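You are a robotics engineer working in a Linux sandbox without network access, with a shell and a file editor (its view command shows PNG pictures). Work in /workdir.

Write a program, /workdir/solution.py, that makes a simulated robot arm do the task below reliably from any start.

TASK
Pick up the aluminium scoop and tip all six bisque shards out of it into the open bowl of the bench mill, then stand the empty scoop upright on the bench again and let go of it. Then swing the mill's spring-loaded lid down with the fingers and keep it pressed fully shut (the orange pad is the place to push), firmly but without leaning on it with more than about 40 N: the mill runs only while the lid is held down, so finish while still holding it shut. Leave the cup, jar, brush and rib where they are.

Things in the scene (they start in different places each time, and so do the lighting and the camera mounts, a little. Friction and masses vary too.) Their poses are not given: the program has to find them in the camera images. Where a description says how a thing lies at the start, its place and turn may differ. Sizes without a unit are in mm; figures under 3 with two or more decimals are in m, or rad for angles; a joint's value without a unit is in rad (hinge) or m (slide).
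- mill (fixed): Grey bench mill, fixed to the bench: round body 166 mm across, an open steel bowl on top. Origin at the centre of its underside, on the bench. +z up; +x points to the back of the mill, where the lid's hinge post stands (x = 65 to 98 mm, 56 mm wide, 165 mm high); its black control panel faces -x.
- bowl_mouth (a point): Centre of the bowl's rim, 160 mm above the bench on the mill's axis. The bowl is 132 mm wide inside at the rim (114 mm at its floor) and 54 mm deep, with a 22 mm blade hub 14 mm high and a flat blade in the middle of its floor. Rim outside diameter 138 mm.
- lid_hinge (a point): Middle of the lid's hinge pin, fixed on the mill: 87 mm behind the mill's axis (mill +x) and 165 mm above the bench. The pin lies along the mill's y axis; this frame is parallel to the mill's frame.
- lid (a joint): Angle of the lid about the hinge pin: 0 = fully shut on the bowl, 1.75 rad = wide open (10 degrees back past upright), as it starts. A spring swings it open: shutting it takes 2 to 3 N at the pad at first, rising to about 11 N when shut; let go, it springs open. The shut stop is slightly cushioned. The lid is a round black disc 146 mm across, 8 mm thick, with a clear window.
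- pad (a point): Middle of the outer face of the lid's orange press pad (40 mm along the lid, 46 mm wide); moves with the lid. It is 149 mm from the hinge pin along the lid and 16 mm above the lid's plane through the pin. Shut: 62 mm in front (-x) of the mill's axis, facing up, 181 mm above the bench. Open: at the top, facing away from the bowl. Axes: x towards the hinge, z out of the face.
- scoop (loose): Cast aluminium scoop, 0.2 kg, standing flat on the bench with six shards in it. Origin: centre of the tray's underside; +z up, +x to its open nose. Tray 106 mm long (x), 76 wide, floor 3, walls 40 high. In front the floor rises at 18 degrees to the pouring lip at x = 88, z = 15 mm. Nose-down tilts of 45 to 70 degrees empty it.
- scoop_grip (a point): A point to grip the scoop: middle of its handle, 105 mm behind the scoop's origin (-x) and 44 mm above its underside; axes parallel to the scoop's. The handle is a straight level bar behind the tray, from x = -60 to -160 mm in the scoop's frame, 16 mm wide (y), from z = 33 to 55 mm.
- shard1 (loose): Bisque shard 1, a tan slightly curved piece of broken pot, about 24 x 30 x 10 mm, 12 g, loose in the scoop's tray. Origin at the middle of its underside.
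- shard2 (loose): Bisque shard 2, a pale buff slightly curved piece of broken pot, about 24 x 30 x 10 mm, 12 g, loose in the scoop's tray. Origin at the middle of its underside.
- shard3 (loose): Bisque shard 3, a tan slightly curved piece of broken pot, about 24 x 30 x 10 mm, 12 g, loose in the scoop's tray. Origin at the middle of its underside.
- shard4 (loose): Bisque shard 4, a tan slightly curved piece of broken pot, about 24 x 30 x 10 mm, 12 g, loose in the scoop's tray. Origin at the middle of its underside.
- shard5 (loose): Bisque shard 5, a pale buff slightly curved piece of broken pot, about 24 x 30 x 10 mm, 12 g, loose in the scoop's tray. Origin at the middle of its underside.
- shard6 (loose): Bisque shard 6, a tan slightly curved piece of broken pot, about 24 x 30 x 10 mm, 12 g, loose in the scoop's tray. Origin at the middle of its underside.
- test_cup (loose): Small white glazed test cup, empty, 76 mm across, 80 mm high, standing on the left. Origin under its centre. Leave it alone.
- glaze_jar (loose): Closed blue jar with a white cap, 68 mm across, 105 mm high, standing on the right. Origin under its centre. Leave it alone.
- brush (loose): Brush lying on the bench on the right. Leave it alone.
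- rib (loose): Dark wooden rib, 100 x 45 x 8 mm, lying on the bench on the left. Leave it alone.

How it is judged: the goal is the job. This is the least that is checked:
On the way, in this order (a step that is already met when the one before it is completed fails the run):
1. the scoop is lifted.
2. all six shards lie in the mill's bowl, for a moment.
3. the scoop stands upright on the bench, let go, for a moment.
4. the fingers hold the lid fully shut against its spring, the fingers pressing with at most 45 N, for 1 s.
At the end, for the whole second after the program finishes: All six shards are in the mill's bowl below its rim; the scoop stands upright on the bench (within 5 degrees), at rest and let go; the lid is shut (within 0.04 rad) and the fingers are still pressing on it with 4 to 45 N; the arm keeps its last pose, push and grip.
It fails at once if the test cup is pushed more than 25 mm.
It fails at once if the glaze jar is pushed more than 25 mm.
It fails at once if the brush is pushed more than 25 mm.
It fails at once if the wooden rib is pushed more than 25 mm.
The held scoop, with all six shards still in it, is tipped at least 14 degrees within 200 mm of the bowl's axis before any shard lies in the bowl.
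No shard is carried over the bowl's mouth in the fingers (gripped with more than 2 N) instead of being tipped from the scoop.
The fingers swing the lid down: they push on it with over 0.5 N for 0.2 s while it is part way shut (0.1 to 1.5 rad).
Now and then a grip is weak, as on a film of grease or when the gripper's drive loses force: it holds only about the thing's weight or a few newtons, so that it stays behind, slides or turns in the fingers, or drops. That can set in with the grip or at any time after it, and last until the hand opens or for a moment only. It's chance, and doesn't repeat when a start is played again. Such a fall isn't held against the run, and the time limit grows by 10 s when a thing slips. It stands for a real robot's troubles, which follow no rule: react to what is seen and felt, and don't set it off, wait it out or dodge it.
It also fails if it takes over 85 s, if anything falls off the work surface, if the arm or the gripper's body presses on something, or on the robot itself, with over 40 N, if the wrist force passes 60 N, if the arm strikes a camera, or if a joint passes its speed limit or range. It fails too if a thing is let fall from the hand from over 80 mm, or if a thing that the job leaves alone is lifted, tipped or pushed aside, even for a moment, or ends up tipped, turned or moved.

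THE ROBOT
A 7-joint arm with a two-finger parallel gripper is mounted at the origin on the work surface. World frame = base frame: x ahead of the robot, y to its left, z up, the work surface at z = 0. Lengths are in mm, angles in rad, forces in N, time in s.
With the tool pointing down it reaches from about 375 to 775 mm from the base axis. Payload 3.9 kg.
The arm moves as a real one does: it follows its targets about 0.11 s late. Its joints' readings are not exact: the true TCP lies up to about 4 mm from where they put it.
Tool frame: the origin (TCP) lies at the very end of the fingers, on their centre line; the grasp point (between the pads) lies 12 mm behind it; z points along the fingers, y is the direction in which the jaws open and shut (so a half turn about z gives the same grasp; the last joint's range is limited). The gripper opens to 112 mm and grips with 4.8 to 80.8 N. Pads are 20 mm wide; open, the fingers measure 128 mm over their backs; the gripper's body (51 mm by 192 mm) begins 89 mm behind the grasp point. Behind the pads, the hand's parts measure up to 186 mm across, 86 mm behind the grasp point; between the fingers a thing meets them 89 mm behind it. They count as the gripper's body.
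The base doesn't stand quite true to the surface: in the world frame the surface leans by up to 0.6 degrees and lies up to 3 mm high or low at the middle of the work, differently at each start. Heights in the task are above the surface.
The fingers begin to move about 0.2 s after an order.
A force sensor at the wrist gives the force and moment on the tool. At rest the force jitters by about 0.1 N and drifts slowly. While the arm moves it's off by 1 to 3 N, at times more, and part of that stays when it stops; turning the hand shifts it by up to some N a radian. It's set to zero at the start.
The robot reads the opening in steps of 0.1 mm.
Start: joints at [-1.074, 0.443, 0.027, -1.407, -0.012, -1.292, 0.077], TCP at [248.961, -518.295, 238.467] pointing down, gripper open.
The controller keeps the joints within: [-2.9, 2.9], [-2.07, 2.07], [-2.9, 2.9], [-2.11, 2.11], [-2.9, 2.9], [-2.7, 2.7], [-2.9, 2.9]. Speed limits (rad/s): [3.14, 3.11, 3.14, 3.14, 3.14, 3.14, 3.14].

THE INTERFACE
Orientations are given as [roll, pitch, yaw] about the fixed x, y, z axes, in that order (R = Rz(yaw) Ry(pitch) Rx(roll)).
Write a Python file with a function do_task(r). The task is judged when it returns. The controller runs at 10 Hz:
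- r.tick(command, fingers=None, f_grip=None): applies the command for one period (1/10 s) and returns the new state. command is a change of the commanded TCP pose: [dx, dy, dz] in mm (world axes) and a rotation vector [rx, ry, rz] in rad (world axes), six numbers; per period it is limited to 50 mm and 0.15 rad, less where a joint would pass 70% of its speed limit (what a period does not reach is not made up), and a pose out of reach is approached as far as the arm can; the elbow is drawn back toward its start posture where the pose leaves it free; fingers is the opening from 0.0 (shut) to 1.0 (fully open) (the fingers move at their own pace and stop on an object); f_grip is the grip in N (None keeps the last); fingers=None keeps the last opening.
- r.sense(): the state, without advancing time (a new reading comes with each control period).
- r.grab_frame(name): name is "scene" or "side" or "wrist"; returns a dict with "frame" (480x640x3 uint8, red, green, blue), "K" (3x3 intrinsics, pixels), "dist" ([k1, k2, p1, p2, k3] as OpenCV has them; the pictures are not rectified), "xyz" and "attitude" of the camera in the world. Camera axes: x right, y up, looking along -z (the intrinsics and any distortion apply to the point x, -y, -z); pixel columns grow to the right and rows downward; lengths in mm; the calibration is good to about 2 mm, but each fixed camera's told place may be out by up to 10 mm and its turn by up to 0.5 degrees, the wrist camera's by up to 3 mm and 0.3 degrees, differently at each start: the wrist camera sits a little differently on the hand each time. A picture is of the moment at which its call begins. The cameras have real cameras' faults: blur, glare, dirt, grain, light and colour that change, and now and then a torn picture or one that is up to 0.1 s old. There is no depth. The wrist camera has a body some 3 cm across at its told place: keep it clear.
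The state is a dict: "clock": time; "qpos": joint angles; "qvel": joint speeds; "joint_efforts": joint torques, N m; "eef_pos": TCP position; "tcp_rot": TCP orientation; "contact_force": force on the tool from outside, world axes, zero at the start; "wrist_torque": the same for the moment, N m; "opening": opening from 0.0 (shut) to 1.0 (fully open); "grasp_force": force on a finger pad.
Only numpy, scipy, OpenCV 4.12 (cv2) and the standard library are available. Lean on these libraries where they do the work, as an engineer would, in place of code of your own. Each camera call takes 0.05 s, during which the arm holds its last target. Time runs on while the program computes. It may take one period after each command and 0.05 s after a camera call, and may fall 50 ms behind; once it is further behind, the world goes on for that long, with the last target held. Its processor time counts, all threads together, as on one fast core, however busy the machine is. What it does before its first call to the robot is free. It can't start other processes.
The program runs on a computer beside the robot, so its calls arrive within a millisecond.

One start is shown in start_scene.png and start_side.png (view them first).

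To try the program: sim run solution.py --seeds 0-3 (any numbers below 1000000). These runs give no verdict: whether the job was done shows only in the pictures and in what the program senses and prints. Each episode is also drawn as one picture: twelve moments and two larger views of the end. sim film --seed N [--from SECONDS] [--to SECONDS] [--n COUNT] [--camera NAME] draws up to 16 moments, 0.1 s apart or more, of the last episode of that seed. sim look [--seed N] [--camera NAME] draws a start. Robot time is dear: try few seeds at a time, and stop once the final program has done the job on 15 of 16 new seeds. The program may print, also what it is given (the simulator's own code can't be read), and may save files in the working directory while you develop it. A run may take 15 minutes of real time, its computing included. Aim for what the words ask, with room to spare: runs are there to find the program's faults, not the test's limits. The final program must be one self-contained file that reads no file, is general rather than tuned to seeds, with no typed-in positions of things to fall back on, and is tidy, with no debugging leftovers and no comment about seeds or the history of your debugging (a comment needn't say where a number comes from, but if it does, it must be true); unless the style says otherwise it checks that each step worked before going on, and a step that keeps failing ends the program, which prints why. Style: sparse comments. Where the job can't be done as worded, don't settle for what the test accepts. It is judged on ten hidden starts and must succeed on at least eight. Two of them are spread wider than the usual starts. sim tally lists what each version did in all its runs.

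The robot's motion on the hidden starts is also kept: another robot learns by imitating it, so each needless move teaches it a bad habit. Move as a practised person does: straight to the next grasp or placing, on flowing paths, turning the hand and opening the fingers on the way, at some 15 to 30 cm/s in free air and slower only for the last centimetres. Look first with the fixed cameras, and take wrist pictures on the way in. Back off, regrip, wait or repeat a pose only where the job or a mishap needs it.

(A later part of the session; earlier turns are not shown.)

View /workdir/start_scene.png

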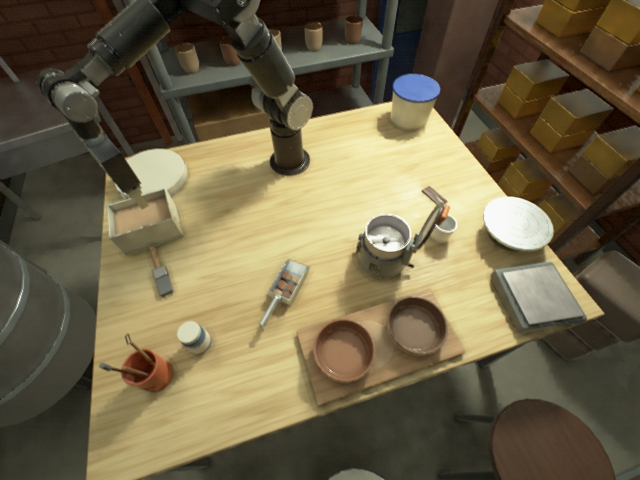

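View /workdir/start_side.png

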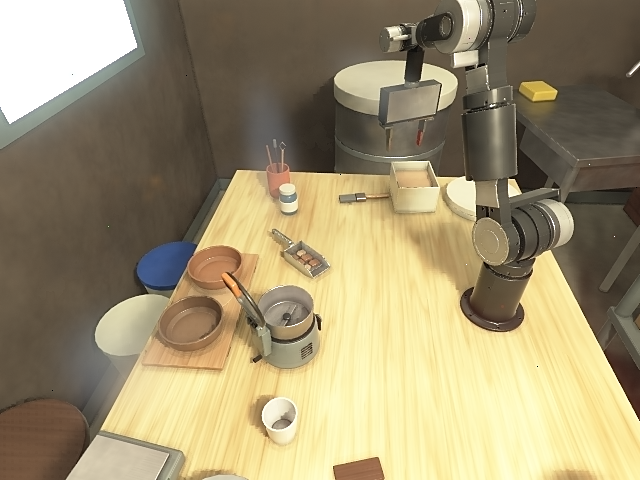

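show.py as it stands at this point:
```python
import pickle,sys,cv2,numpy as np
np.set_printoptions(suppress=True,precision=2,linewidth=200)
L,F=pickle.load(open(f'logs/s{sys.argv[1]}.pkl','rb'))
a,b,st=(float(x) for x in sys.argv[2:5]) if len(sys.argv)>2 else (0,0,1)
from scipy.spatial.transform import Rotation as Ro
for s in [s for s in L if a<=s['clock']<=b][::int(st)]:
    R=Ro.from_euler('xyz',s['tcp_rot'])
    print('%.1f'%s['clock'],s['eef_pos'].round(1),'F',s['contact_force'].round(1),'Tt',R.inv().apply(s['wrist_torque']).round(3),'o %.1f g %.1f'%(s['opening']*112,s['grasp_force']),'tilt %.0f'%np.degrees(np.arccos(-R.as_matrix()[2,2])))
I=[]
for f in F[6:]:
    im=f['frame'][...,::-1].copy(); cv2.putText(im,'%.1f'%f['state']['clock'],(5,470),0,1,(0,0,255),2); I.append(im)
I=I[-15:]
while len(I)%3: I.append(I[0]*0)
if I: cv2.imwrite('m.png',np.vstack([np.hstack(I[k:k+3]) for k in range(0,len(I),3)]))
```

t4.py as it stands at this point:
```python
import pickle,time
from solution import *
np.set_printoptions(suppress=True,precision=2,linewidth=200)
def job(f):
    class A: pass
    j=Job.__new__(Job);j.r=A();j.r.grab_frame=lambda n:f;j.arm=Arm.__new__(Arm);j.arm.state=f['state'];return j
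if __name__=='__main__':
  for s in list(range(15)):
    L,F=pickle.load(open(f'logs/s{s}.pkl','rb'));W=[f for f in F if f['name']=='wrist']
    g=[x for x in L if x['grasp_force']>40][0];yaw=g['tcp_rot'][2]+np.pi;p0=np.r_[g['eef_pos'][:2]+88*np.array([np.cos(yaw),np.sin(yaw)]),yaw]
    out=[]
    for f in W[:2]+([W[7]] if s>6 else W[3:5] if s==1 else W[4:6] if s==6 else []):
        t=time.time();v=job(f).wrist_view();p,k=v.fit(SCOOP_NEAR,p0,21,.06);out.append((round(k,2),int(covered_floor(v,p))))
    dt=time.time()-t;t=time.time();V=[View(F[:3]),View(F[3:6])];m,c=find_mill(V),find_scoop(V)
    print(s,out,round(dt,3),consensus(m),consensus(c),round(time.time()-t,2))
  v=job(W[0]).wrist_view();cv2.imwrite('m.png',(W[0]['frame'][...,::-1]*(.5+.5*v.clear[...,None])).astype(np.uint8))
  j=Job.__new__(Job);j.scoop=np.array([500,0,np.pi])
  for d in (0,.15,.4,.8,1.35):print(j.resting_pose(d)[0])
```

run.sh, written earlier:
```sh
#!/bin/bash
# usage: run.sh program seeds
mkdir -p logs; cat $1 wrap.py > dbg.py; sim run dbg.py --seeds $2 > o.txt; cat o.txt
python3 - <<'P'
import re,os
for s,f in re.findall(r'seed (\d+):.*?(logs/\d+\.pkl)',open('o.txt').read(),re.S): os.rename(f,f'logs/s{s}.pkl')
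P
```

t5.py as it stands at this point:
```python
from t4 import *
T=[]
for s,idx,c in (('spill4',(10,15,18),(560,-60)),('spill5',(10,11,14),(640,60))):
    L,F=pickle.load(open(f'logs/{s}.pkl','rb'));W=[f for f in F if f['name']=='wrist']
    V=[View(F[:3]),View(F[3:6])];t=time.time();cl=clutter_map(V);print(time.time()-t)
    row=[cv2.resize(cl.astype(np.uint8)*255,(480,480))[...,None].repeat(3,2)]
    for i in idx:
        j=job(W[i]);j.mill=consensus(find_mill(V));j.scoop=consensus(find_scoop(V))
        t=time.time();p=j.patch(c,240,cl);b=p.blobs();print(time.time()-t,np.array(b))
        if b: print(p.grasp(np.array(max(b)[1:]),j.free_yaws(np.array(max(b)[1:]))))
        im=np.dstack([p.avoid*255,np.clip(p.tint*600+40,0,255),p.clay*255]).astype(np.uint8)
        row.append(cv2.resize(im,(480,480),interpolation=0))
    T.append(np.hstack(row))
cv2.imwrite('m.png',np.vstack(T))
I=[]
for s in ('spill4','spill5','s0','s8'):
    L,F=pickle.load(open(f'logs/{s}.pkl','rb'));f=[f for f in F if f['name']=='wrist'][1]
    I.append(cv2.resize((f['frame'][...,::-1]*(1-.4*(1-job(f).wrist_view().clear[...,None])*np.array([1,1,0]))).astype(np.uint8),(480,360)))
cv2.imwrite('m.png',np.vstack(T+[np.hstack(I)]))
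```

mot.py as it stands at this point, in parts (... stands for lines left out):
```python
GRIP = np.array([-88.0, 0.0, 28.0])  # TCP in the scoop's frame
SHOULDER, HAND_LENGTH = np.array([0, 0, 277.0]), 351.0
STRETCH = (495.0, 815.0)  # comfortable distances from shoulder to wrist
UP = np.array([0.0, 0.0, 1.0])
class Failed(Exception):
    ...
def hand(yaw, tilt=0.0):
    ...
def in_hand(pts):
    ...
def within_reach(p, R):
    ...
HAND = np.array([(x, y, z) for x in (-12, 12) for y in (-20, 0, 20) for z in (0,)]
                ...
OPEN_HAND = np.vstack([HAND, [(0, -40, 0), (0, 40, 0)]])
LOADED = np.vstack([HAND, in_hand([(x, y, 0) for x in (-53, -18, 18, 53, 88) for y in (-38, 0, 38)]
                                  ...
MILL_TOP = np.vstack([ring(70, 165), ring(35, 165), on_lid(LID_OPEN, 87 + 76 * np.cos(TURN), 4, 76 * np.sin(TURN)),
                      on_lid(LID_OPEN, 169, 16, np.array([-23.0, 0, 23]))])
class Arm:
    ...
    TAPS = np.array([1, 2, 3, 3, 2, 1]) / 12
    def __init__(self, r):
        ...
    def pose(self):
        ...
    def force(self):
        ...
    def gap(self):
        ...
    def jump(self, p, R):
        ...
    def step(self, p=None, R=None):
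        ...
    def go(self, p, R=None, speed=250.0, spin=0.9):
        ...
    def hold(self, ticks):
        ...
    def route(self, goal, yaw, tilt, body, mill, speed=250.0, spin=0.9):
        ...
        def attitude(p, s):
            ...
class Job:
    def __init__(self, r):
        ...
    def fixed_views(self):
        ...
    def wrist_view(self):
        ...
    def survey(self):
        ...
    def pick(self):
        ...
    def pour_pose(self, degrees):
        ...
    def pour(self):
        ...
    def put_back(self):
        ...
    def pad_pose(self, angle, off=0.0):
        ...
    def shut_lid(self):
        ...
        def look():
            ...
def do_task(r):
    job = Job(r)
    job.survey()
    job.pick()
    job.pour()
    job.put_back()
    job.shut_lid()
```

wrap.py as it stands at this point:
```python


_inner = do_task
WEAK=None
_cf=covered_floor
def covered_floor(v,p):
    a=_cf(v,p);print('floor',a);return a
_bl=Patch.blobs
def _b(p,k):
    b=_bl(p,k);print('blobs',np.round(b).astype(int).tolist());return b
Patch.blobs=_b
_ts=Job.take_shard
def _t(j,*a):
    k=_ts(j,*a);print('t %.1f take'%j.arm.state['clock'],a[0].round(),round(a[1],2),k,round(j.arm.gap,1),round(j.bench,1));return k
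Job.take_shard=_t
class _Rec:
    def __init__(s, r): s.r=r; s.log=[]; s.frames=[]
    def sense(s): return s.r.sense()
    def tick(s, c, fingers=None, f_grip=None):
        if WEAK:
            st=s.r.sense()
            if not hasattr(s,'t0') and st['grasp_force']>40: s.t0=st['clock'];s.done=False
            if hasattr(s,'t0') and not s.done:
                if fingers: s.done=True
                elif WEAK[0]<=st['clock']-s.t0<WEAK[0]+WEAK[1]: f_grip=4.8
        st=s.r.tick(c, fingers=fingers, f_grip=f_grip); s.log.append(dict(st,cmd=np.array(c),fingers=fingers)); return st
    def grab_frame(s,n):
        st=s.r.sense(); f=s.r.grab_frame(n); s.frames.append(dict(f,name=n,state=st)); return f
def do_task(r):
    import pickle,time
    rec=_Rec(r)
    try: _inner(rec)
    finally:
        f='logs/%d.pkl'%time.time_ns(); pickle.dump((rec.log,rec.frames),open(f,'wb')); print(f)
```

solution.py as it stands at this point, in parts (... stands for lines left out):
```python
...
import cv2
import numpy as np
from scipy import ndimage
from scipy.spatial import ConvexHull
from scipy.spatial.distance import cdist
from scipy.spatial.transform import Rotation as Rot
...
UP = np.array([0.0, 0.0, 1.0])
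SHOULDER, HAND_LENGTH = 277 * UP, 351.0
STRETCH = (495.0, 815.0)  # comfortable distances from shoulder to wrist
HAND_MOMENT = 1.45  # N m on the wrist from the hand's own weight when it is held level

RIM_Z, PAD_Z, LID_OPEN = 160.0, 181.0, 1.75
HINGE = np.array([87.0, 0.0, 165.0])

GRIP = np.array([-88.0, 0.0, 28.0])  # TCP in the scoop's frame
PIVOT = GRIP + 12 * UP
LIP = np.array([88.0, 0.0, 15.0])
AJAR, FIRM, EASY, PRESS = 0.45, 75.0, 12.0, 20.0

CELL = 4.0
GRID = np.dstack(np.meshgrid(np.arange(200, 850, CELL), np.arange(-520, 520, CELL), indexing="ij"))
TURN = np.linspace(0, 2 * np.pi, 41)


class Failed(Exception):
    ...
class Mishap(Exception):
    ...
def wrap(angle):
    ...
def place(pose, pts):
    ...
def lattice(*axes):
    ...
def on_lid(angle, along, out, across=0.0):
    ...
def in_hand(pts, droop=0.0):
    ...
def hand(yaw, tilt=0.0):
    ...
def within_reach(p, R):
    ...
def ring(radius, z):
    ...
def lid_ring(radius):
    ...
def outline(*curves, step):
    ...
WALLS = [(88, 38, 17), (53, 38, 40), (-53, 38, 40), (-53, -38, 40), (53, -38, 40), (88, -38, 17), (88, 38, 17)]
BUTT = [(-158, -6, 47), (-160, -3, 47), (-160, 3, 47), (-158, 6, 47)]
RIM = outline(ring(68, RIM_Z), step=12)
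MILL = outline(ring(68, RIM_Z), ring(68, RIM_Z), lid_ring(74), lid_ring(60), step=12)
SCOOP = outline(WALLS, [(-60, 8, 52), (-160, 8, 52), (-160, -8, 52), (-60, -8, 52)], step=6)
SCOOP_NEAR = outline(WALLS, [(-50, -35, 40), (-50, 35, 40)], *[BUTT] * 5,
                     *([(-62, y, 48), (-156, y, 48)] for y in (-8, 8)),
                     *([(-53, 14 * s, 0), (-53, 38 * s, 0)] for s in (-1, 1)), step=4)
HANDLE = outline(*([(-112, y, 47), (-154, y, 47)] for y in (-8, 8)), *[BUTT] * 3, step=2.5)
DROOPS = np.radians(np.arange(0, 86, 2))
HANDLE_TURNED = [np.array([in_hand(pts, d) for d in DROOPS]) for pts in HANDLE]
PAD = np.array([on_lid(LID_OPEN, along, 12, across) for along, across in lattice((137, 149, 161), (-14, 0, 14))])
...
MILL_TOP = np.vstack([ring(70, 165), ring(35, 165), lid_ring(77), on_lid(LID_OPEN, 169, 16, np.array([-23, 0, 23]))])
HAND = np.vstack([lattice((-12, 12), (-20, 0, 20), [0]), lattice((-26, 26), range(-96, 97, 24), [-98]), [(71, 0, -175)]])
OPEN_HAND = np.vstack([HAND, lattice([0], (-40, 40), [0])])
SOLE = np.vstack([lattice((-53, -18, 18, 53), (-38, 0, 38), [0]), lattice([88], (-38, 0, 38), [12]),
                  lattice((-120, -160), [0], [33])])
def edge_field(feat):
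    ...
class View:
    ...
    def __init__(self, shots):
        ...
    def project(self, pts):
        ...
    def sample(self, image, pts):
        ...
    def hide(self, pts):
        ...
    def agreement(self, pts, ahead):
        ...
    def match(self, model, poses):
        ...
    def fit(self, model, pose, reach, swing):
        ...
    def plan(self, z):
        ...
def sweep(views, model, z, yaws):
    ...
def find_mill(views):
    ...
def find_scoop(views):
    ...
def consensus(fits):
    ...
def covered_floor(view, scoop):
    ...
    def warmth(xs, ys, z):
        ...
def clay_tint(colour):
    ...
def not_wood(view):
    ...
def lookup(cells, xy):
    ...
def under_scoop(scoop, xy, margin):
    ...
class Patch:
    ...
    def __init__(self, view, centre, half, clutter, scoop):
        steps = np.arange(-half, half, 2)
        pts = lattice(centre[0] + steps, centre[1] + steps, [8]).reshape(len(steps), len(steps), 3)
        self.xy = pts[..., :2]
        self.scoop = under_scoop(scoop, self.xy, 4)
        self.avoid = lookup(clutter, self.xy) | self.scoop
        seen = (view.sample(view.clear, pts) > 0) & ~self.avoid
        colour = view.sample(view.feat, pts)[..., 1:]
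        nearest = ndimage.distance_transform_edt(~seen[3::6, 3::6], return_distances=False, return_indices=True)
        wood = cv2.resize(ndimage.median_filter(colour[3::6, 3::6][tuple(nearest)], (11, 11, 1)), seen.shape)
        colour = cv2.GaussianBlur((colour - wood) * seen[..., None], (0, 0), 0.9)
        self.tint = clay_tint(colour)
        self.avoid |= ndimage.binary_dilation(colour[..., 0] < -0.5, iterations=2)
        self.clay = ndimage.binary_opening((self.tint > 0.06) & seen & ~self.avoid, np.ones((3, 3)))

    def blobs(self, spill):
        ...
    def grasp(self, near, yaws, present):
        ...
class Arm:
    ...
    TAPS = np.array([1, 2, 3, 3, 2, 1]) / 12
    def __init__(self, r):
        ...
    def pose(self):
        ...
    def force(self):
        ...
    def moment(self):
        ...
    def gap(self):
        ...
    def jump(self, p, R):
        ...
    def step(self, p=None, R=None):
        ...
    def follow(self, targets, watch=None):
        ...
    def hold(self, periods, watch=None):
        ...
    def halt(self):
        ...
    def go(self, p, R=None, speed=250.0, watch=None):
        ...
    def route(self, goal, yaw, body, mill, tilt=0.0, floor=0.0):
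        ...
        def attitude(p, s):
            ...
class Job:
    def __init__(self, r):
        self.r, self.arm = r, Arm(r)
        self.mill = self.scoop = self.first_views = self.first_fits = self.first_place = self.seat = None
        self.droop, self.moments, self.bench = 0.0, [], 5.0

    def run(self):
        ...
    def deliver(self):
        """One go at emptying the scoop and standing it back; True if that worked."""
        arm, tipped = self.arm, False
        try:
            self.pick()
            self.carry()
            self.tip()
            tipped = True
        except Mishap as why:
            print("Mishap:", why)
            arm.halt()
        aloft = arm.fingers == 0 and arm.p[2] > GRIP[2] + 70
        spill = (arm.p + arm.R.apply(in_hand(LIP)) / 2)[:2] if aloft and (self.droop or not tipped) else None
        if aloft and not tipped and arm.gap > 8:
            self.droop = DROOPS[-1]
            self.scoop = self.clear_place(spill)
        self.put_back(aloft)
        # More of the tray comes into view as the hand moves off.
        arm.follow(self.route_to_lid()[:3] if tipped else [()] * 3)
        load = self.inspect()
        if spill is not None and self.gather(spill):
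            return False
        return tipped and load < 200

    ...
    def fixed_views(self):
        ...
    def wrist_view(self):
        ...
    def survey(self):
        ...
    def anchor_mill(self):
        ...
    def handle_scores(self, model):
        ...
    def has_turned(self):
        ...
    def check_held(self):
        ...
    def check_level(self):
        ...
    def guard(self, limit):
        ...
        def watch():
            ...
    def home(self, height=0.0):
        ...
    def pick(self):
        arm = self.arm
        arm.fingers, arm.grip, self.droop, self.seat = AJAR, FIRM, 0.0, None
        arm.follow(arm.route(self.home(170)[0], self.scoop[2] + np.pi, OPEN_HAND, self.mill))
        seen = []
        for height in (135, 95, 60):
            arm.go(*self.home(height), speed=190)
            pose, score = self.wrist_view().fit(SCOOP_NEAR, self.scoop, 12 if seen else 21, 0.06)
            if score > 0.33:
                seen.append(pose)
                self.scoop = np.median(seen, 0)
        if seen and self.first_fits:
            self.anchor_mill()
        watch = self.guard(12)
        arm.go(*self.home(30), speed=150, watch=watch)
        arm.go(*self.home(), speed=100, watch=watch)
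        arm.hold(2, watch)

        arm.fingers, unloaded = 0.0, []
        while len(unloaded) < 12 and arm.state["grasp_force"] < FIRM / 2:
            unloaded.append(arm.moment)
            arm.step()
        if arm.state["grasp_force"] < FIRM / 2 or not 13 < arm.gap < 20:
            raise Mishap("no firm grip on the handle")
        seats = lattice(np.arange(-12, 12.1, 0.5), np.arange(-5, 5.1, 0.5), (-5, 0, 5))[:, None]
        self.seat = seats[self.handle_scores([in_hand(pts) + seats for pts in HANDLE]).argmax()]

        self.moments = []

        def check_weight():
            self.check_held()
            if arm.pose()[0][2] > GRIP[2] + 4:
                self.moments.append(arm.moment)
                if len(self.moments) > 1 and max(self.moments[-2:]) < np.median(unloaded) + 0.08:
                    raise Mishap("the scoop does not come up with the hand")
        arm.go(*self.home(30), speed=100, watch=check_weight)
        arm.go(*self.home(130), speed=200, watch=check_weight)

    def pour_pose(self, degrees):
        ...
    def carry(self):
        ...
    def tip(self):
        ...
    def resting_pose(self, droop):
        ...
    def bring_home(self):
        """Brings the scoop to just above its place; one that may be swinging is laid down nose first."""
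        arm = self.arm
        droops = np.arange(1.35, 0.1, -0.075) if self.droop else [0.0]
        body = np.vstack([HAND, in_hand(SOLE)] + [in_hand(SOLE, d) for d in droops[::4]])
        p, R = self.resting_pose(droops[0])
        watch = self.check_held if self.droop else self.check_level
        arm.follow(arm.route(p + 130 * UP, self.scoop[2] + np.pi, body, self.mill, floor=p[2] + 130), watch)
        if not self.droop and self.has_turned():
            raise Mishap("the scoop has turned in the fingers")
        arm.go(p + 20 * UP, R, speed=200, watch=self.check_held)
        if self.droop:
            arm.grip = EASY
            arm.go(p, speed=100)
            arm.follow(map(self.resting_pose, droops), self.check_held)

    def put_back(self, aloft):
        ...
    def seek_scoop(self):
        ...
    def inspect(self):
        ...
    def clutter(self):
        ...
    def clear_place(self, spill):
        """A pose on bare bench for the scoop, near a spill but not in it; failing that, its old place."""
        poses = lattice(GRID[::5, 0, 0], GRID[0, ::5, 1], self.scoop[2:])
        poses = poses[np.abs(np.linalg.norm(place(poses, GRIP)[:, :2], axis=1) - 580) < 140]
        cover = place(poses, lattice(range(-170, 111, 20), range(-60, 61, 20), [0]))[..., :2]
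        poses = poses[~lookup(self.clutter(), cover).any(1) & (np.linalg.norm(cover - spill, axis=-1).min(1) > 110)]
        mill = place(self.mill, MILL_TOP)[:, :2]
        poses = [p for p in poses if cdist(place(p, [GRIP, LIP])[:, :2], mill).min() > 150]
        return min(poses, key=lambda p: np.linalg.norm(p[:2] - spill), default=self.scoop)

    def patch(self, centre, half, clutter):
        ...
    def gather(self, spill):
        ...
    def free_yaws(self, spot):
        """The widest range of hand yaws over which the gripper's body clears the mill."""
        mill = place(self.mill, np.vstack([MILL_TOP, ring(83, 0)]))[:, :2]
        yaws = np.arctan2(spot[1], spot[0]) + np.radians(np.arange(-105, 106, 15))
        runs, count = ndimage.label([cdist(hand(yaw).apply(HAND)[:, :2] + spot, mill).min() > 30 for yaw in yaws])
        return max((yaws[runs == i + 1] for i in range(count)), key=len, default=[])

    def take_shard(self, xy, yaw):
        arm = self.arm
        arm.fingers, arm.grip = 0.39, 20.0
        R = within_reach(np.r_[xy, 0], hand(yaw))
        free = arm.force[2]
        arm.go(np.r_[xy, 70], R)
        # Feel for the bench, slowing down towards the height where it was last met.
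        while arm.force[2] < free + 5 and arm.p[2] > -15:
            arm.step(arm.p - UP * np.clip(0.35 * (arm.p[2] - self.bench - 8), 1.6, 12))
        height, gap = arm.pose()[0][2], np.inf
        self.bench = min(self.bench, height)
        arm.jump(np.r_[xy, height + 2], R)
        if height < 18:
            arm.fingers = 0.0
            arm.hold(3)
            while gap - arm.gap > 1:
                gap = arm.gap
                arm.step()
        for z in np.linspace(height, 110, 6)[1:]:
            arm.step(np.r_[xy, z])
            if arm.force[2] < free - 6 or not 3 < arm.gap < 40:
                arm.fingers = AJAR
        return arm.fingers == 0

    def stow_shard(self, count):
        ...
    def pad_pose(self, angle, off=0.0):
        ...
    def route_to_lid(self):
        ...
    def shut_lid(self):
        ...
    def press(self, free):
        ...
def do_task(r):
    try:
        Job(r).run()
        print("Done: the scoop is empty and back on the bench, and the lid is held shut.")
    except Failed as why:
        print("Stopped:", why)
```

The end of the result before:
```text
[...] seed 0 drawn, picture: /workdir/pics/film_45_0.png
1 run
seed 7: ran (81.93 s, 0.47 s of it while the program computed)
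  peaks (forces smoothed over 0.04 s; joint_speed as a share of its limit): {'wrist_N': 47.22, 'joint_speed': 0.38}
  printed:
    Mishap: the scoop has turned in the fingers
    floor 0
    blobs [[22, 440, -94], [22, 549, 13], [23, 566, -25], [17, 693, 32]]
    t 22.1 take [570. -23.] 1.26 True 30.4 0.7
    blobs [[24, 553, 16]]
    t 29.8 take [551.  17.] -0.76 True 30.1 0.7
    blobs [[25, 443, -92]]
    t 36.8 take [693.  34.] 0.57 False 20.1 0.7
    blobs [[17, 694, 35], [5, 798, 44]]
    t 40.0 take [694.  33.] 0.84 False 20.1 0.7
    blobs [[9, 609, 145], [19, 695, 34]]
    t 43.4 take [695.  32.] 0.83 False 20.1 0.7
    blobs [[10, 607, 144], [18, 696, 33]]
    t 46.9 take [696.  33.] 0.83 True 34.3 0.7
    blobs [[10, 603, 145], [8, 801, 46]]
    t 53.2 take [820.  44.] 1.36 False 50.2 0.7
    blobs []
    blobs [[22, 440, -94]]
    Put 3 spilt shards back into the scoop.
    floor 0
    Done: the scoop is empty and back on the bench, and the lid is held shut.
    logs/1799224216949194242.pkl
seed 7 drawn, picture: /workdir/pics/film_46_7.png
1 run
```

```bash
cd /workdir; python3 show.py 7 34.5 37 1; python3 - <<'E'
import pickle,numpy as np,cv2
L,F=pickle.load(open(f'logs/s7.pkl','rb'))
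for x in L:
    if np.linalg.norm(x['contact_force'])>26: print(round(x['clock'],1),x['contact_force'].round(),x['eef_pos'].round())
W=[f for f in F if f['name']=='wrist' and f['state']['clock']>14][:12]
cv2.imwrite('m.png',np.vstack([np.hstack([cv2.putText(cv2.resize(f['frame'][:380,:,::-1],None,fx=.7,fy=.7),'%.1f'%f['state']['clock'],(5,20),0,.7,(0,0,255)) for f in W[k:k+4]]) for k in (0,4,8)]))
E
```

View /workdir/m.png

```text
34.6 [694.7  34.5  66.5] F [-4.4  1.5  0.7] Tt [ 0.06 -0.09 -0.06] o 43.6 g 0.0 tilt 0
34.7 [694.8  35.2  56.4] F [-4.5  0.9  0.6] Tt [ 0.05 -0.11 -0.08] o 43.6 g 0.0 tilt 0
34.8 [694.8  35.1  44.9] F [-4.   1.6  0.6] Tt [ 0.1  -0.07 -0.04] o 43.6 g 0.0 tilt 0
34.9 [694.1  31.3  34.1] F [-3.8  1.3 -0.6] Tt [ 0.06 -0.09 -0.05] o 43.6 g 0.0 tilt 0
35.0 [693.6  30.8  25.7] F [-4.   0.6  0.4] Tt [ 0.05 -0.09 -0.05] o 43.6 g 0.0 tilt 0
35.1 [693.2  32.2  19.9] F [-4.2  1.  -0.1] Tt [ 0.06 -0.08 -0.05] o 43.6 g 0.0 tilt 0
35.2 [693.1  33.3  16.2] F [-4.3  0.5  0. ] Tt [ 0.07 -0.07 -0.05] o 43.6 g 0.0 tilt 0
35.3 [693.   33.7  13.6] F [-4.1  0.6 -0.1] Tt [ 0.06 -0.08 -0.05] o 43.6 g 0.0 tilt 0
35.4 [692.7  33.9  11.5] F [-3.8  0.8  0. ] Tt [ 0.06 -0.07 -0.05] o 43.6 g 0.0 tilt 0
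35.5 [692.7  34.2  10.4] F [-4.9  2.7 12.8] Tt [ 0.19 -0.06 -0.06] o 43.6 g 6.5 tilt 0
35.6 [692.6  34.4  10.2] F [-2.6  2.7 14. ] Tt [-0.2   0.45 -0.12] o 43.6 g 7.0 tilt 0
35.7 [692.6  34.5  10.5] F [-2.7  1.7  7.9] Tt [-0.19  0.27 -0.1 ] o 43.6 g 4.0 tilt 0
35.8 [692.3  34.   10.6] F [-3.4  0.7  2.2] Tt [-0.12  0.05 -0.07] o 36.0 g 1.0 tilt 0
35.9 [691.3  34.2  10.7] F [-4.5  1.   0. ] Tt [ 0.09 -0.1  -0.06] o 24.1 g 0.0 tilt 0
36.0 [692.   34.1  11.8] F [-4.3  0.9 -0.4] Tt [ 0.06 -0.06 -0.05] o 11.6 g 0.0 tilt 0
36.1 [692.6  34.   12.6] F [-4.3  1.  -0.1] Tt [ 0.07 -0.07 -0.06] o 1.9 g 0.0 tilt 0
36.2 [692.9  34.   13.2] F [-4.1  0.7 -0.1] Tt [ 0.06 -0.07 -0.04] o 0.4 g 0.0 tilt 0
36.3 [693.1  34.   13.5] F [-4.1  0.8  0.2] Tt [ 0.06 -0.07 -0.06] o 0.4 g 0.0 tilt 0
36.4 [692.8  33.9  13.2] F [-4.1  1.1 -0.3] Tt [ 0.07 -0.07 -0.06] o 0.4 g 0.0 tilt 0
36.5 [692.4  33.9  14. ] F [-4.1  0.6  0.1] Tt [ 0.07 -0.09 -0.06] o 0.4 g 0.0 tilt 0
36.6 [690.9  33.9  15.4] F [-4.7  0.6 -1.2] Tt [ 0.06 -0.09 -0.06] o 0.4 g 0.0 tilt 0
36.7 [690.2  33.9  23.5] F [-4.2  0.9 -1.8] Tt [ 0.07 -0.08 -0.06] o 8.2 g 0.0 tilt 1
36.8 [691.3  33.9  39.9] F [-5.3  1.  -0.2] Tt [ 0.05 -0.08 -0.06] o 20.1 g 0.0 tilt 0
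36.9 [692.4  33.9  59.8] F [-5.   0.6  0.3] Tt [ 0.07 -0.07 -0.06] o 32.5 g 0.0 tilt 0
37.0 [693.   33.7  79.4] F [-3.7  2.   0.8] Tt [ 0.06 -0.08 -0.06] o 45.0 g 0.0 tilt 0
11.6 [ 0. -5. 37.] [486. 226. 156.]
11.7 [ 4. -9. 43.] [500. 221. 152.]
11.8 [ 10. -11.  45.] [514. 217. 147.]
28.9 [-14.   5.  48.] [551.  17.   1.]
42.5 [-7.  4. 28.] [695.  31.   9.]
42.6 [-10.   3.  38.] [695.  32.  10.]
42.7 [-6.  2. 35.] [696.  31.  11.]
42.8 [-10.   2.  39.] [696.  31.  11.]
42.9 [-10.   2.  39.] [695.  31.  11.]
43.0 [-8.  2. 37.] [695.  31.  11.]
52.8 [-8.  5. 29.] [821.  43.  21.]
```

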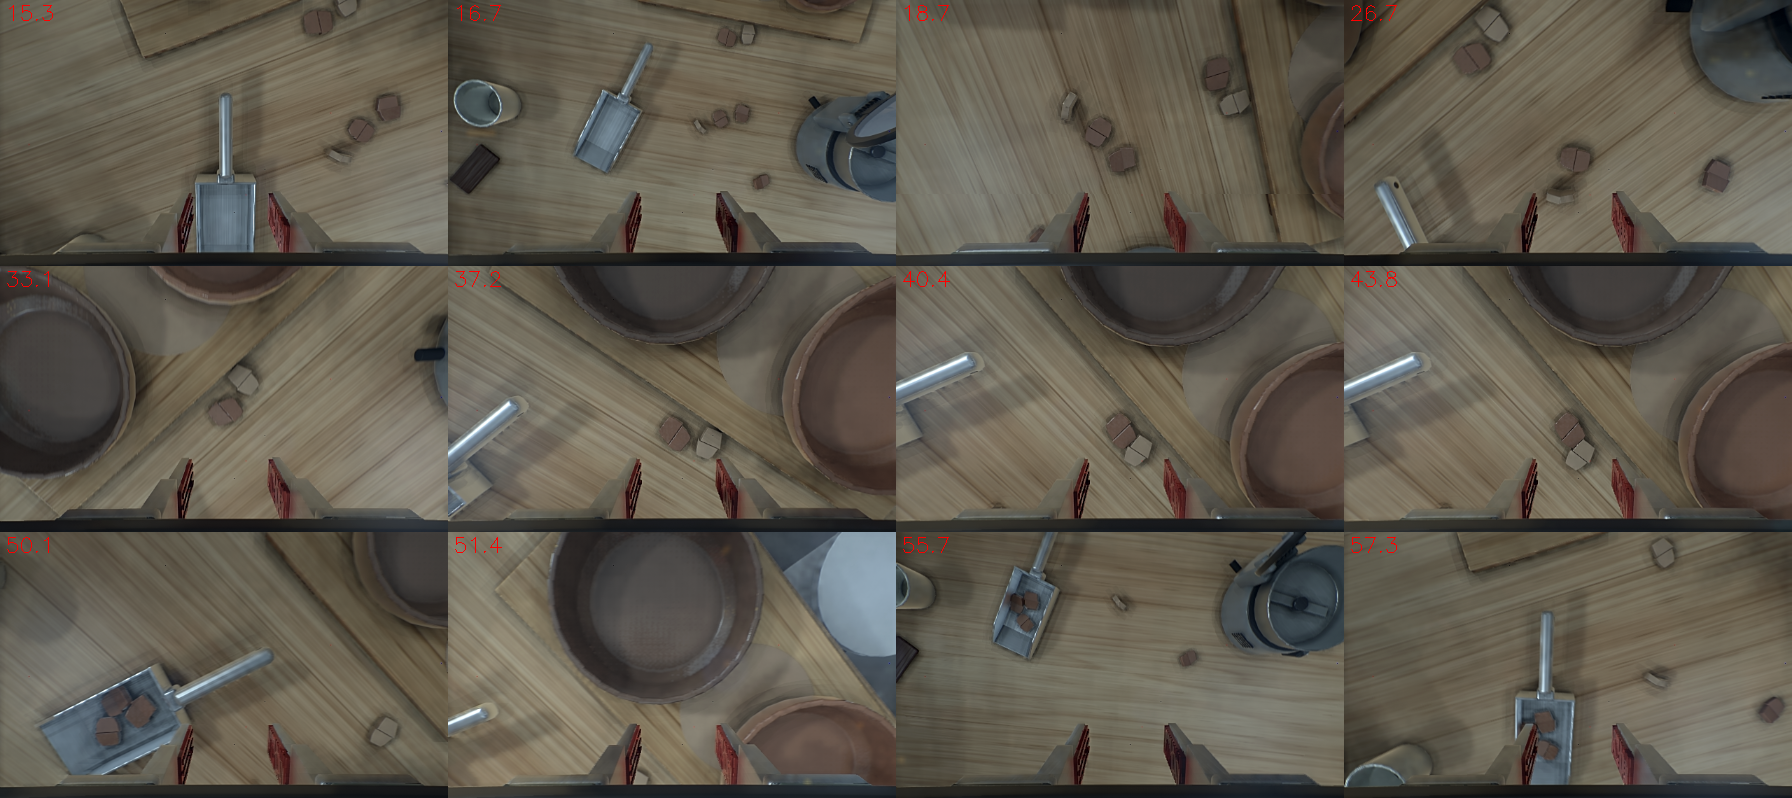

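```bash
cd /workdir; cp logs/s7.pkl logs/spill7.pkl; cp logs/s0.pkl logs/spill0.pkl; python3 - <<'E'
s=open('solution.py').read()
s=s.replace('''        colour = view.sample(view.feat, pts)[..., 1:]
''','''        feat = view.sample(view.feat, pts)
        colour = feat[..., 1:]
''')
s=s.replace('''        self.clay = ndimage.binary_opening((self.tint''','''        # A pale shard can have the wood's own colour, but not its grain: it shows as a ring of edges.
        dx, dy = np.mgrid[-20:21:2, -20:21:2]
        band, angle = np.exp(-((np.hypot(dx, dy) - 13) / 2.5) ** 2), 2 * np.arctan2(dx, dy)
        field = cv2.split(edge_field(feat) * seen[..., None])
        rings = sum(cv2.filter2D(f, -1, k * band / band.sum()) for f, k in zip(field, (np.cos(angle), np.sin(angle))))
        self.rings=rings
        centres = (rings > 0.25) & (rings == ndimage.maximum_filter(rings, 11)) & (self.tint < 0.1)
        self.tint = np.maximum(self.tint, 0.1 * ndimage.binary_dilation(centres, np.hypot(dx, dy) < 13))
        self.clay = ndimage.binary_opening((self.tint''')
open('solution.py','w').write(s)
E
cat > t5.py <<'E'
from t4 import *
T=[]
for s,ts,c,sp in (('spill7',(16.7,18.7,37.2,55.7),(560,20),(500,240,2.8)),('spill0',(15,16.5,30,44),(580,-150),(425,-305,2.9)),('spill5',(16.4,16.7,16.9,18.3),(640,60),None)):
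    L,F=pickle.load(open(f'logs/{s}.pkl','rb'));W=[f for f in F if f['name']=='wrist']
    V=[View(F[:3]),View(F[3:6])];row=[];m=consensus(find_mill(V));sc=consensus(find_scoop(V))
    for t in ts:
        j=job(min(W,key=lambda f:abs(f['state']['clock']-t)));j.mill=m;j.first_place=sc;j.scoop=np.array(sp) if sp else sc;j.first_views=V
        p=j.patch(c,240,j.clutter());print(s,t,np.round(p.blobs(np.array(c))).tolist())
        im=np.dstack([p.avoid*255,np.clip(p.rings*800,0,255),p.clay*255]).astype(np.uint8)
        row.append(cv2.resize(im,(480,480),interpolation=0))
    T.append(np.hstack(row))
    if s=='spill7':print(m,j.free_yaws(np.array([440.,-94])))
cv2.imwrite('m.png',np.vstack(T))
E
python3 t5.py
```

View /workdir/m.png

```text
spill7 16.7 [[21.0, 440.0, -94.0], [24.0, 549.0, 14.0], [25.0, 566.0, -25.0], [12.0, 620.0, 160.0], [21.0, 692.0, 32.0], [11.0, 698.0, 64.0], [12.0, 702.0, -4.0], [7.0, 742.0, -190.0]]
spill7 18.7 [[24.0, 553.0, 15.0], [25.0, 569.0, -23.0], [24.0, 696.0, 34.0], [11.0, 704.0, -4.0]]
spill7 37.2 [[11.0, 550.0, 177.0], [11.0, 611.0, 159.0], [22.0, 695.0, 34.0], [11.0, 706.0, 0.0]]
spill7 55.7 [[21.0, 439.0, -94.0], [14.0, 528.0, 44.0], [11.0, 606.0, 168.0]]
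[ 548.79 -215.95    0.88] []
spill0 15 [[26.0, 566.0, -159.0], [22.0, 604.0, -141.0], [28.0, 642.0, -125.0], [12.0, 741.0, -197.0]]
spill0 16.5 [[13.0, 557.0, -131.0], [26.0, 584.0, -174.0], [25.0, 620.0, -138.0], [11.0, 741.0, -200.0]]
spill0 30 [[31.0, 552.0, -174.0], [14.0, 556.0, -136.0], [23.0, 606.0, -143.0], [10.0, 738.0, -194.0]]
spill0 44 [[10.0, 559.0, -129.0], [14.0, 622.0, -151.0]]
spill5 16.4 [[7.0, 546.0, 53.0], [15.0, 595.0, 45.0], [13.0, 624.0, -18.0], [16.0, 643.0, -67.0], [5.0, 676.0, 39.0], [12.0, 736.0, 108.0], [11.0, 740.0, -48.0]]
spill5 16.7 [[9.0, 420.0, 42.0], [8.0, 546.0, 56.0], [15.0, 595.0, 38.0], [13.0, 624.0, -16.0], [16.0, 643.0, -67.0], [5.0, 676.0, 39.0], [11.0, 740.0, -48.0]]
spill5 16.9 [[5.0, 545.0, 54.0], [15.0, 594.0, 46.0], [13.0, 624.0, -16.0], [17.0, 643.0, -67.0], [5.0, 677.0, 40.0], [11.0, 738.0, -40.0]]
spill5 18.3 [[13.0, 556.0, 36.0], [13.0, 622.0, -18.0], [17.0, 641.0, -67.0], [4.0, 679.0, 41.0], [12.0, 738.0, 104.0]]
```

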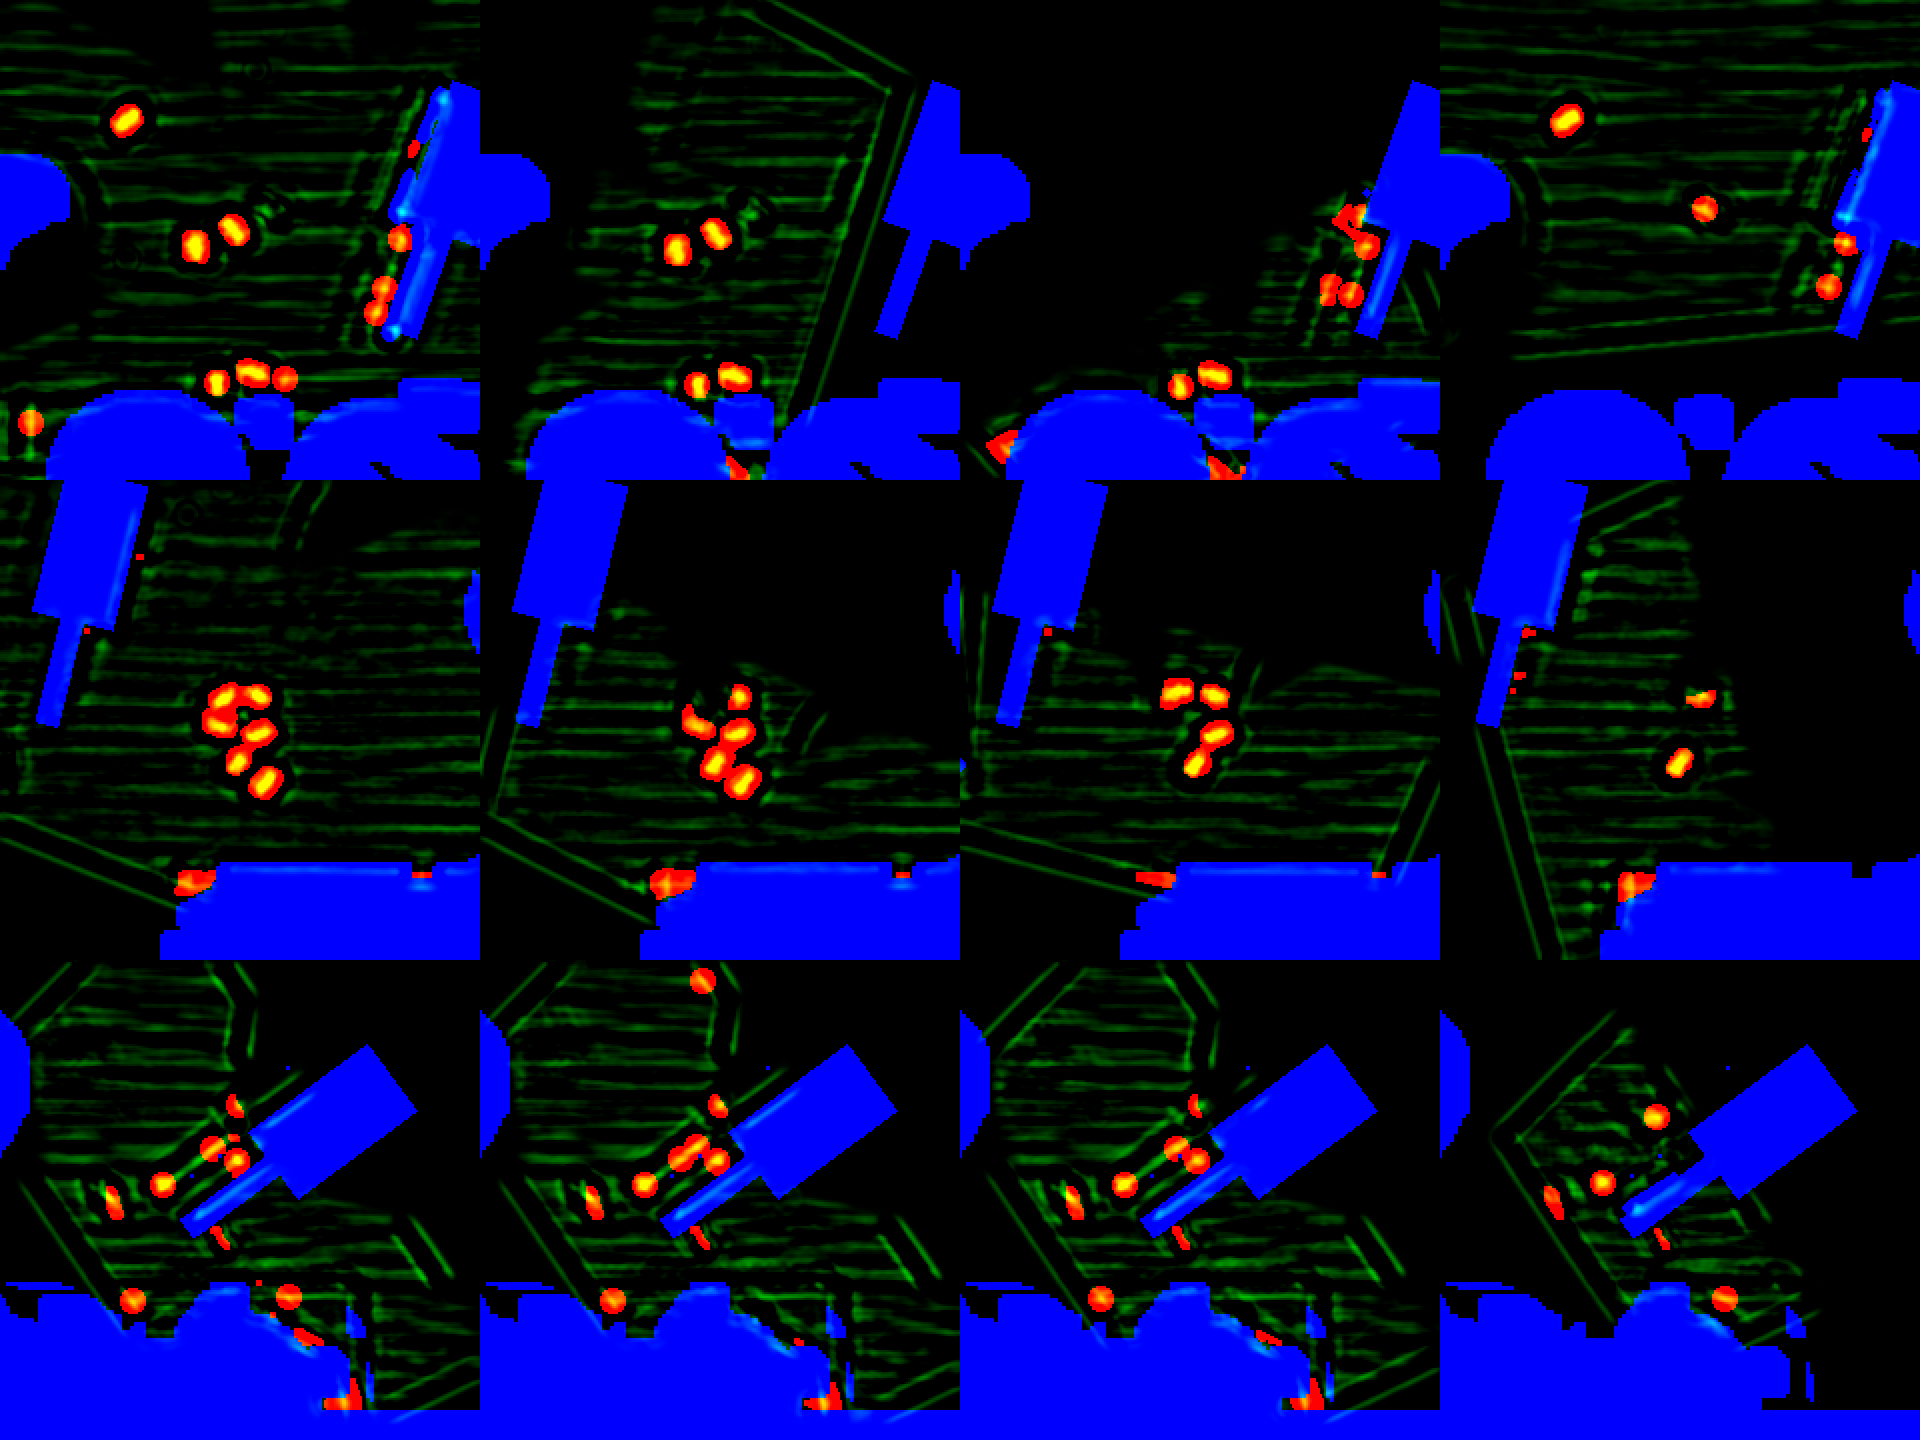

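```bash
cd /workdir; python3 - <<'E'
s=open('solution.py').read()
s=s.replace("rings > 0.25","rings > 0.42")
a=s.index("        mill = place(self.mill, np.vstack([MILL_TOP, ring(83, 0)]))");b=s.index("        return max((yaws[runs")
s=s[:a]+'''        mill = place(self.mill, np.vstack([MILL_TOP, ring(83, 105)]))
        level = -HAND[:, 2, None] < mill[:, 2] + 5
        yaws = np.arctan2(spot[1], spot[0]) + np.radians(np.arange(-105, 106, 15))
        gaps = np.array([cdist(hand(yaw).apply(HAND)[:, :2] + spot, mill[:, :2])[level].min() for yaw in yaws])
        runs, count = ndimage.label(gaps > 25)
'''+s[b:]
a=s.index("        # Feel for the bench");b=s.index("        if height < 18:")
s=s[:a]+'''        # The first time, feel for the bench; after that, stop just above it.
        slow, stop = (13, -15) if self.bench is None else (self.bench + 6, self.bench + 2)
        while arm.force[2] < free + 5 and arm.pose()[0][2] > stop + 0.5 and arm.p[2] > stop - 3:
            arm.step(arm.p - UP * np.clip(0.3 * (arm.p[2] - slow), 1.3, 12))
        height, gap = arm.pose()[0][2], np.inf
        touched = arm.force[2] >= free + 5
        if touched and height < (8 if self.bench is None else self.bench):
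            self.bench = height
        arm.jump(np.r_[xy, height + 1.5 * touched], R)
'''+s[b:]
s=s.replace("self.droop, self.moments, self.bench = 0.0, [], 5.0","self.droop, self.moments, self.bench, self.missing = 0.0, [], None, 0")
s=s.replace("np.arange(1.35, 0.1, -0.075)","np.arange(1.6, 0.1, -0.075)").replace("range(-170, 111, 20)","range(-170, 131, 20)")
s=s.replace("        p, R = self.resting_pose(droops[0])\n","        p, R = self.resting_pose(droops[0])\n        p[2] = max(self.resting_pose(d)[0][2] for d in droops)\n")
s=s.replace('''        if spill is not None and self.gather(spill):
            return False
        return tipped and load < 200
''','''        gathered = 0 if spill is None else self.gather(spill)
        if spill is not None and not tipped:
            self.missing += max(0, 6 - gathered - round(load / SHARD_AREA))
        return tipped and not gathered and load < SHARD_AREA / 3
''').replace("AJAR, FIRM,","SHARD_AREA = 600.0\nAJAR, FIRM,")
s=s.replace('''    try:
        Job(r).run()
        print("Done: the scoop is empty and back on the bench, and the lid is held shut.")
''','''    job = Job(r)
    try:
        job.run()
        print("The scoop is empty and back on the bench, and the lid is held shut.")
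        if job.missing:
            print(f"But {job.missing} of the shards were not found after a spill and may not be in the bowl.")
''')
open('solution.py','w').write(s)
E
python3 t5.py; sed -i '/self.rings=rings/d' solution.py; sed -i 's/round(j.bench,1)/j.bench/' wrap.py; ./run.sh solution.py 7 "(1.9,0.3)"
```

```text
seed 7: stopped at 0.00 s: the program stopped with an error, or used up its computing time (0.0 s)
  peaks (forces smoothed over 0.04 s; joint_speed as a share of its limit): {'wrist_N': 0.0, 'joint_speed': 0.0}
  printed:
    Traceback (most recent call last):
      File "/workdir/dbg.py", line 547
        arm.follow(arm.route(self.home(170)[0], self.scoop[2] + np.pi, OPEN_HAND, self.mill))
    IndentationError: unexpected indent
1 run
Traceback (most recent call last):
  File "/workdir/t5.py", line 1, in <module>
    from t4 import *
  File "/workdir/t4.py", line 2, in <module>
    from solution import *
  File "/workdir/solution.py", line 548
    arm.follow(arm.route(self.home(170)[0], self.scoop[2] + np.pi, OPEN_HAND, self.mill))
IndentationError: unexpected indent
```

```bash
cd /workdir; grep -n "def \|^class " solution.py | sed -n '50,200p'; sed -n 535,552p solution.py; wc -l solution.py
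```

```text
401:        def attitude(p, s):
423:class Job:
424:    def __init__(self, r):
429:    def run(self):
445:    def deliver(self):
472:    def fixed_views(self):
475:    def wrist_view(self):
485:    def survey(self):
495:    def anchor_mill(self):
501:    def handle_scores(self, model):
506:    def has_turned(self):
518:    def check_held(self):
522:    def check_level(self):
530:    def guard(self, limit):
533:        def watch():
540:    def home(self, height=0.0):
543:    def pick(self):
573:        def check_weight():
582:    def pour_pose(self, degrees):
591:    def carry(self):
614:    def tip(self):
620:    def resting_pose(self, droop):
626:    def bring_home(self):
643:    def put_back(self, aloft):
672:    def seek_scoop(self):
679:    def inspect(self):
694:    def clutter(self):
698:    def clear_place(self, spill):
708:    def patch(self, centre, half, clutter):
716:    def gather(self, spill):
745:    def free_yaws(self, spot):
754:    def take_shard(self, xy, yaw):
781:    def stow_shard(self, count):
802:    def pad_pose(self, angle, off=0.0):
807:    def route_to_lid(self):
810:    def shut_lid(self):
825:    def press(self, free):
846:def do_task(r):
                raise Mishap("the hand has met something")
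        return watch

    # The scoop

    def home(self, height=0.0):
        return place(self.scoop, GRIP) + height * UP, hand(self.scoop[2] + np.pi)

    def pick(self):
        arm = self.arm
        arm.fingers, arm.grip, self.droop, self.seat = SHARD_AREA = 600.0
AJAR, FIRM, 0.0, None
        arm.follow(arm.route(self.home(170)[0], self.scoop[2] + np.pi, OPEN_HAND, self.mill))
        seen = []
        for height in (135, 95, 60):
            arm.go(*self.home(height), speed=190)
            pose, score = self.wrist_view().fit(SCOOP_NEAR, self.scoop, 12 if seen else 21, 0.06)
            if score > 0.33:
854 solution.py
```

```bash
cd /workdir; python3 - <<'E'
s=open('solution.py').read()
s=s.replace("self.seat = SHARD_AREA = 600.0\nAJAR","self.seat = AJAR")
open('solution.py','w').write(s)
E
sed -i 's/p.rings\*800/p.tint*800/' t5.py; python3 t5.py && ./run.sh solution.py 7 "(1.9,0.3)"
```

```text
spill7 16.7 [[21.0, 440.0, -94.0], [24.0, 549.0, 14.0], [25.0, 566.0, -25.0], [21.0, 692.0, 32.0], [12.0, 702.0, -4.0]]
spill7 18.7 [[24.0, 553.0, 15.0], [25.0, 569.0, -23.0], [24.0, 696.0, 34.0], [11.0, 704.0, -4.0]]
spill7 37.2 [[10.0, 552.0, 175.0], [8.0, 608.0, 148.0], [22.0, 695.0, 34.0]]
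spill7 55.7 [[21.0, 439.0, -94.0]]
[ 548.79 -215.95    0.88] [-1.   -0.73 -0.47]
spill0 15 [[26.0, 566.0, -159.0], [22.0, 604.0, -141.0], [28.0, 642.0, -125.0], [12.0, 741.0, -197.0]]
spill0 16.5 [[11.0, 558.0, -132.0], [26.0, 584.0, -174.0], [25.0, 620.0, -138.0], [11.0, 741.0, -200.0]]
spill0 30 [[31.0, 552.0, -174.0], [14.0, 556.0, -136.0], [23.0, 606.0, -143.0], [10.0, 738.0, -194.0]]
spill0 44 [[8.0, 559.0, -130.0], [14.0, 622.0, -151.0]]
spill5 16.4 [[13.0, 624.0, -18.0], [16.0, 643.0, -67.0], [5.0, 676.0, 39.0]]
spill5 16.7 [[13.0, 624.0, -16.0], [16.0, 643.0, -67.0], [5.0, 676.0, 39.0]]
spill5 16.9 [[13.0, 624.0, -16.0], [17.0, 643.0, -67.0], [5.0, 677.0, 40.0]]
spill5 18.3 [[17.0, 641.0, -67.0], [4.0, 679.0, 41.0]]
seed 7: ran (77.93 s, 0.43 s of it while the program computed)
  peaks (forces smoothed over 0.04 s; joint_speed as a share of its limit): {'wrist_N': 45.08, 'joint_speed': 0.37}
  printed:
    Mishap: the scoop has turned in the fingers
    floor 0
    blobs [[24, 506, 72], [12, 536, -92], [22, 546, 88], [13, 564, 44], [9, 574, -1], [21, 587, -59]]
    t 22.6 take [506.  74.] -0.64 True 34.9 1.3033192501185638
    blobs [[23, 548, 89], [13, 566, 46], [10, 576, -1], [5, 584, -45]]
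    t 28.6 take [548.  90.] -1.67 True 24.9 1.3033192501185638
    blobs [[10, 541, 150], [13, 566, 46], [10, 575, -1]]
    t 34.2 take [566.  48.] -1.75 True 35.3 1.3033192501185638
    blobs [[11, 578, 5], [21, 589, -56]]
    t 43.3 take [576.   1.] 1.05 True 23.4 1.3033192501185638
    blobs [[15, 583, -52]]
    blobs [[11, 538, -94], [21, 587, -60]]
    Put 4 spilt shards back into the scoop.
    Mishap: the scoop does not come up with the hand
    floor 1844
    floor 0
    The scoop is empty and back on the bench, and the lid is held shut.
    But 2 of the shards were not found after a spill and may not be in the bowl.
    logs/1799224405183369382.pkl
seed 7 drawn, picture: /workdir/pics/film_48_7.png
1 run
```

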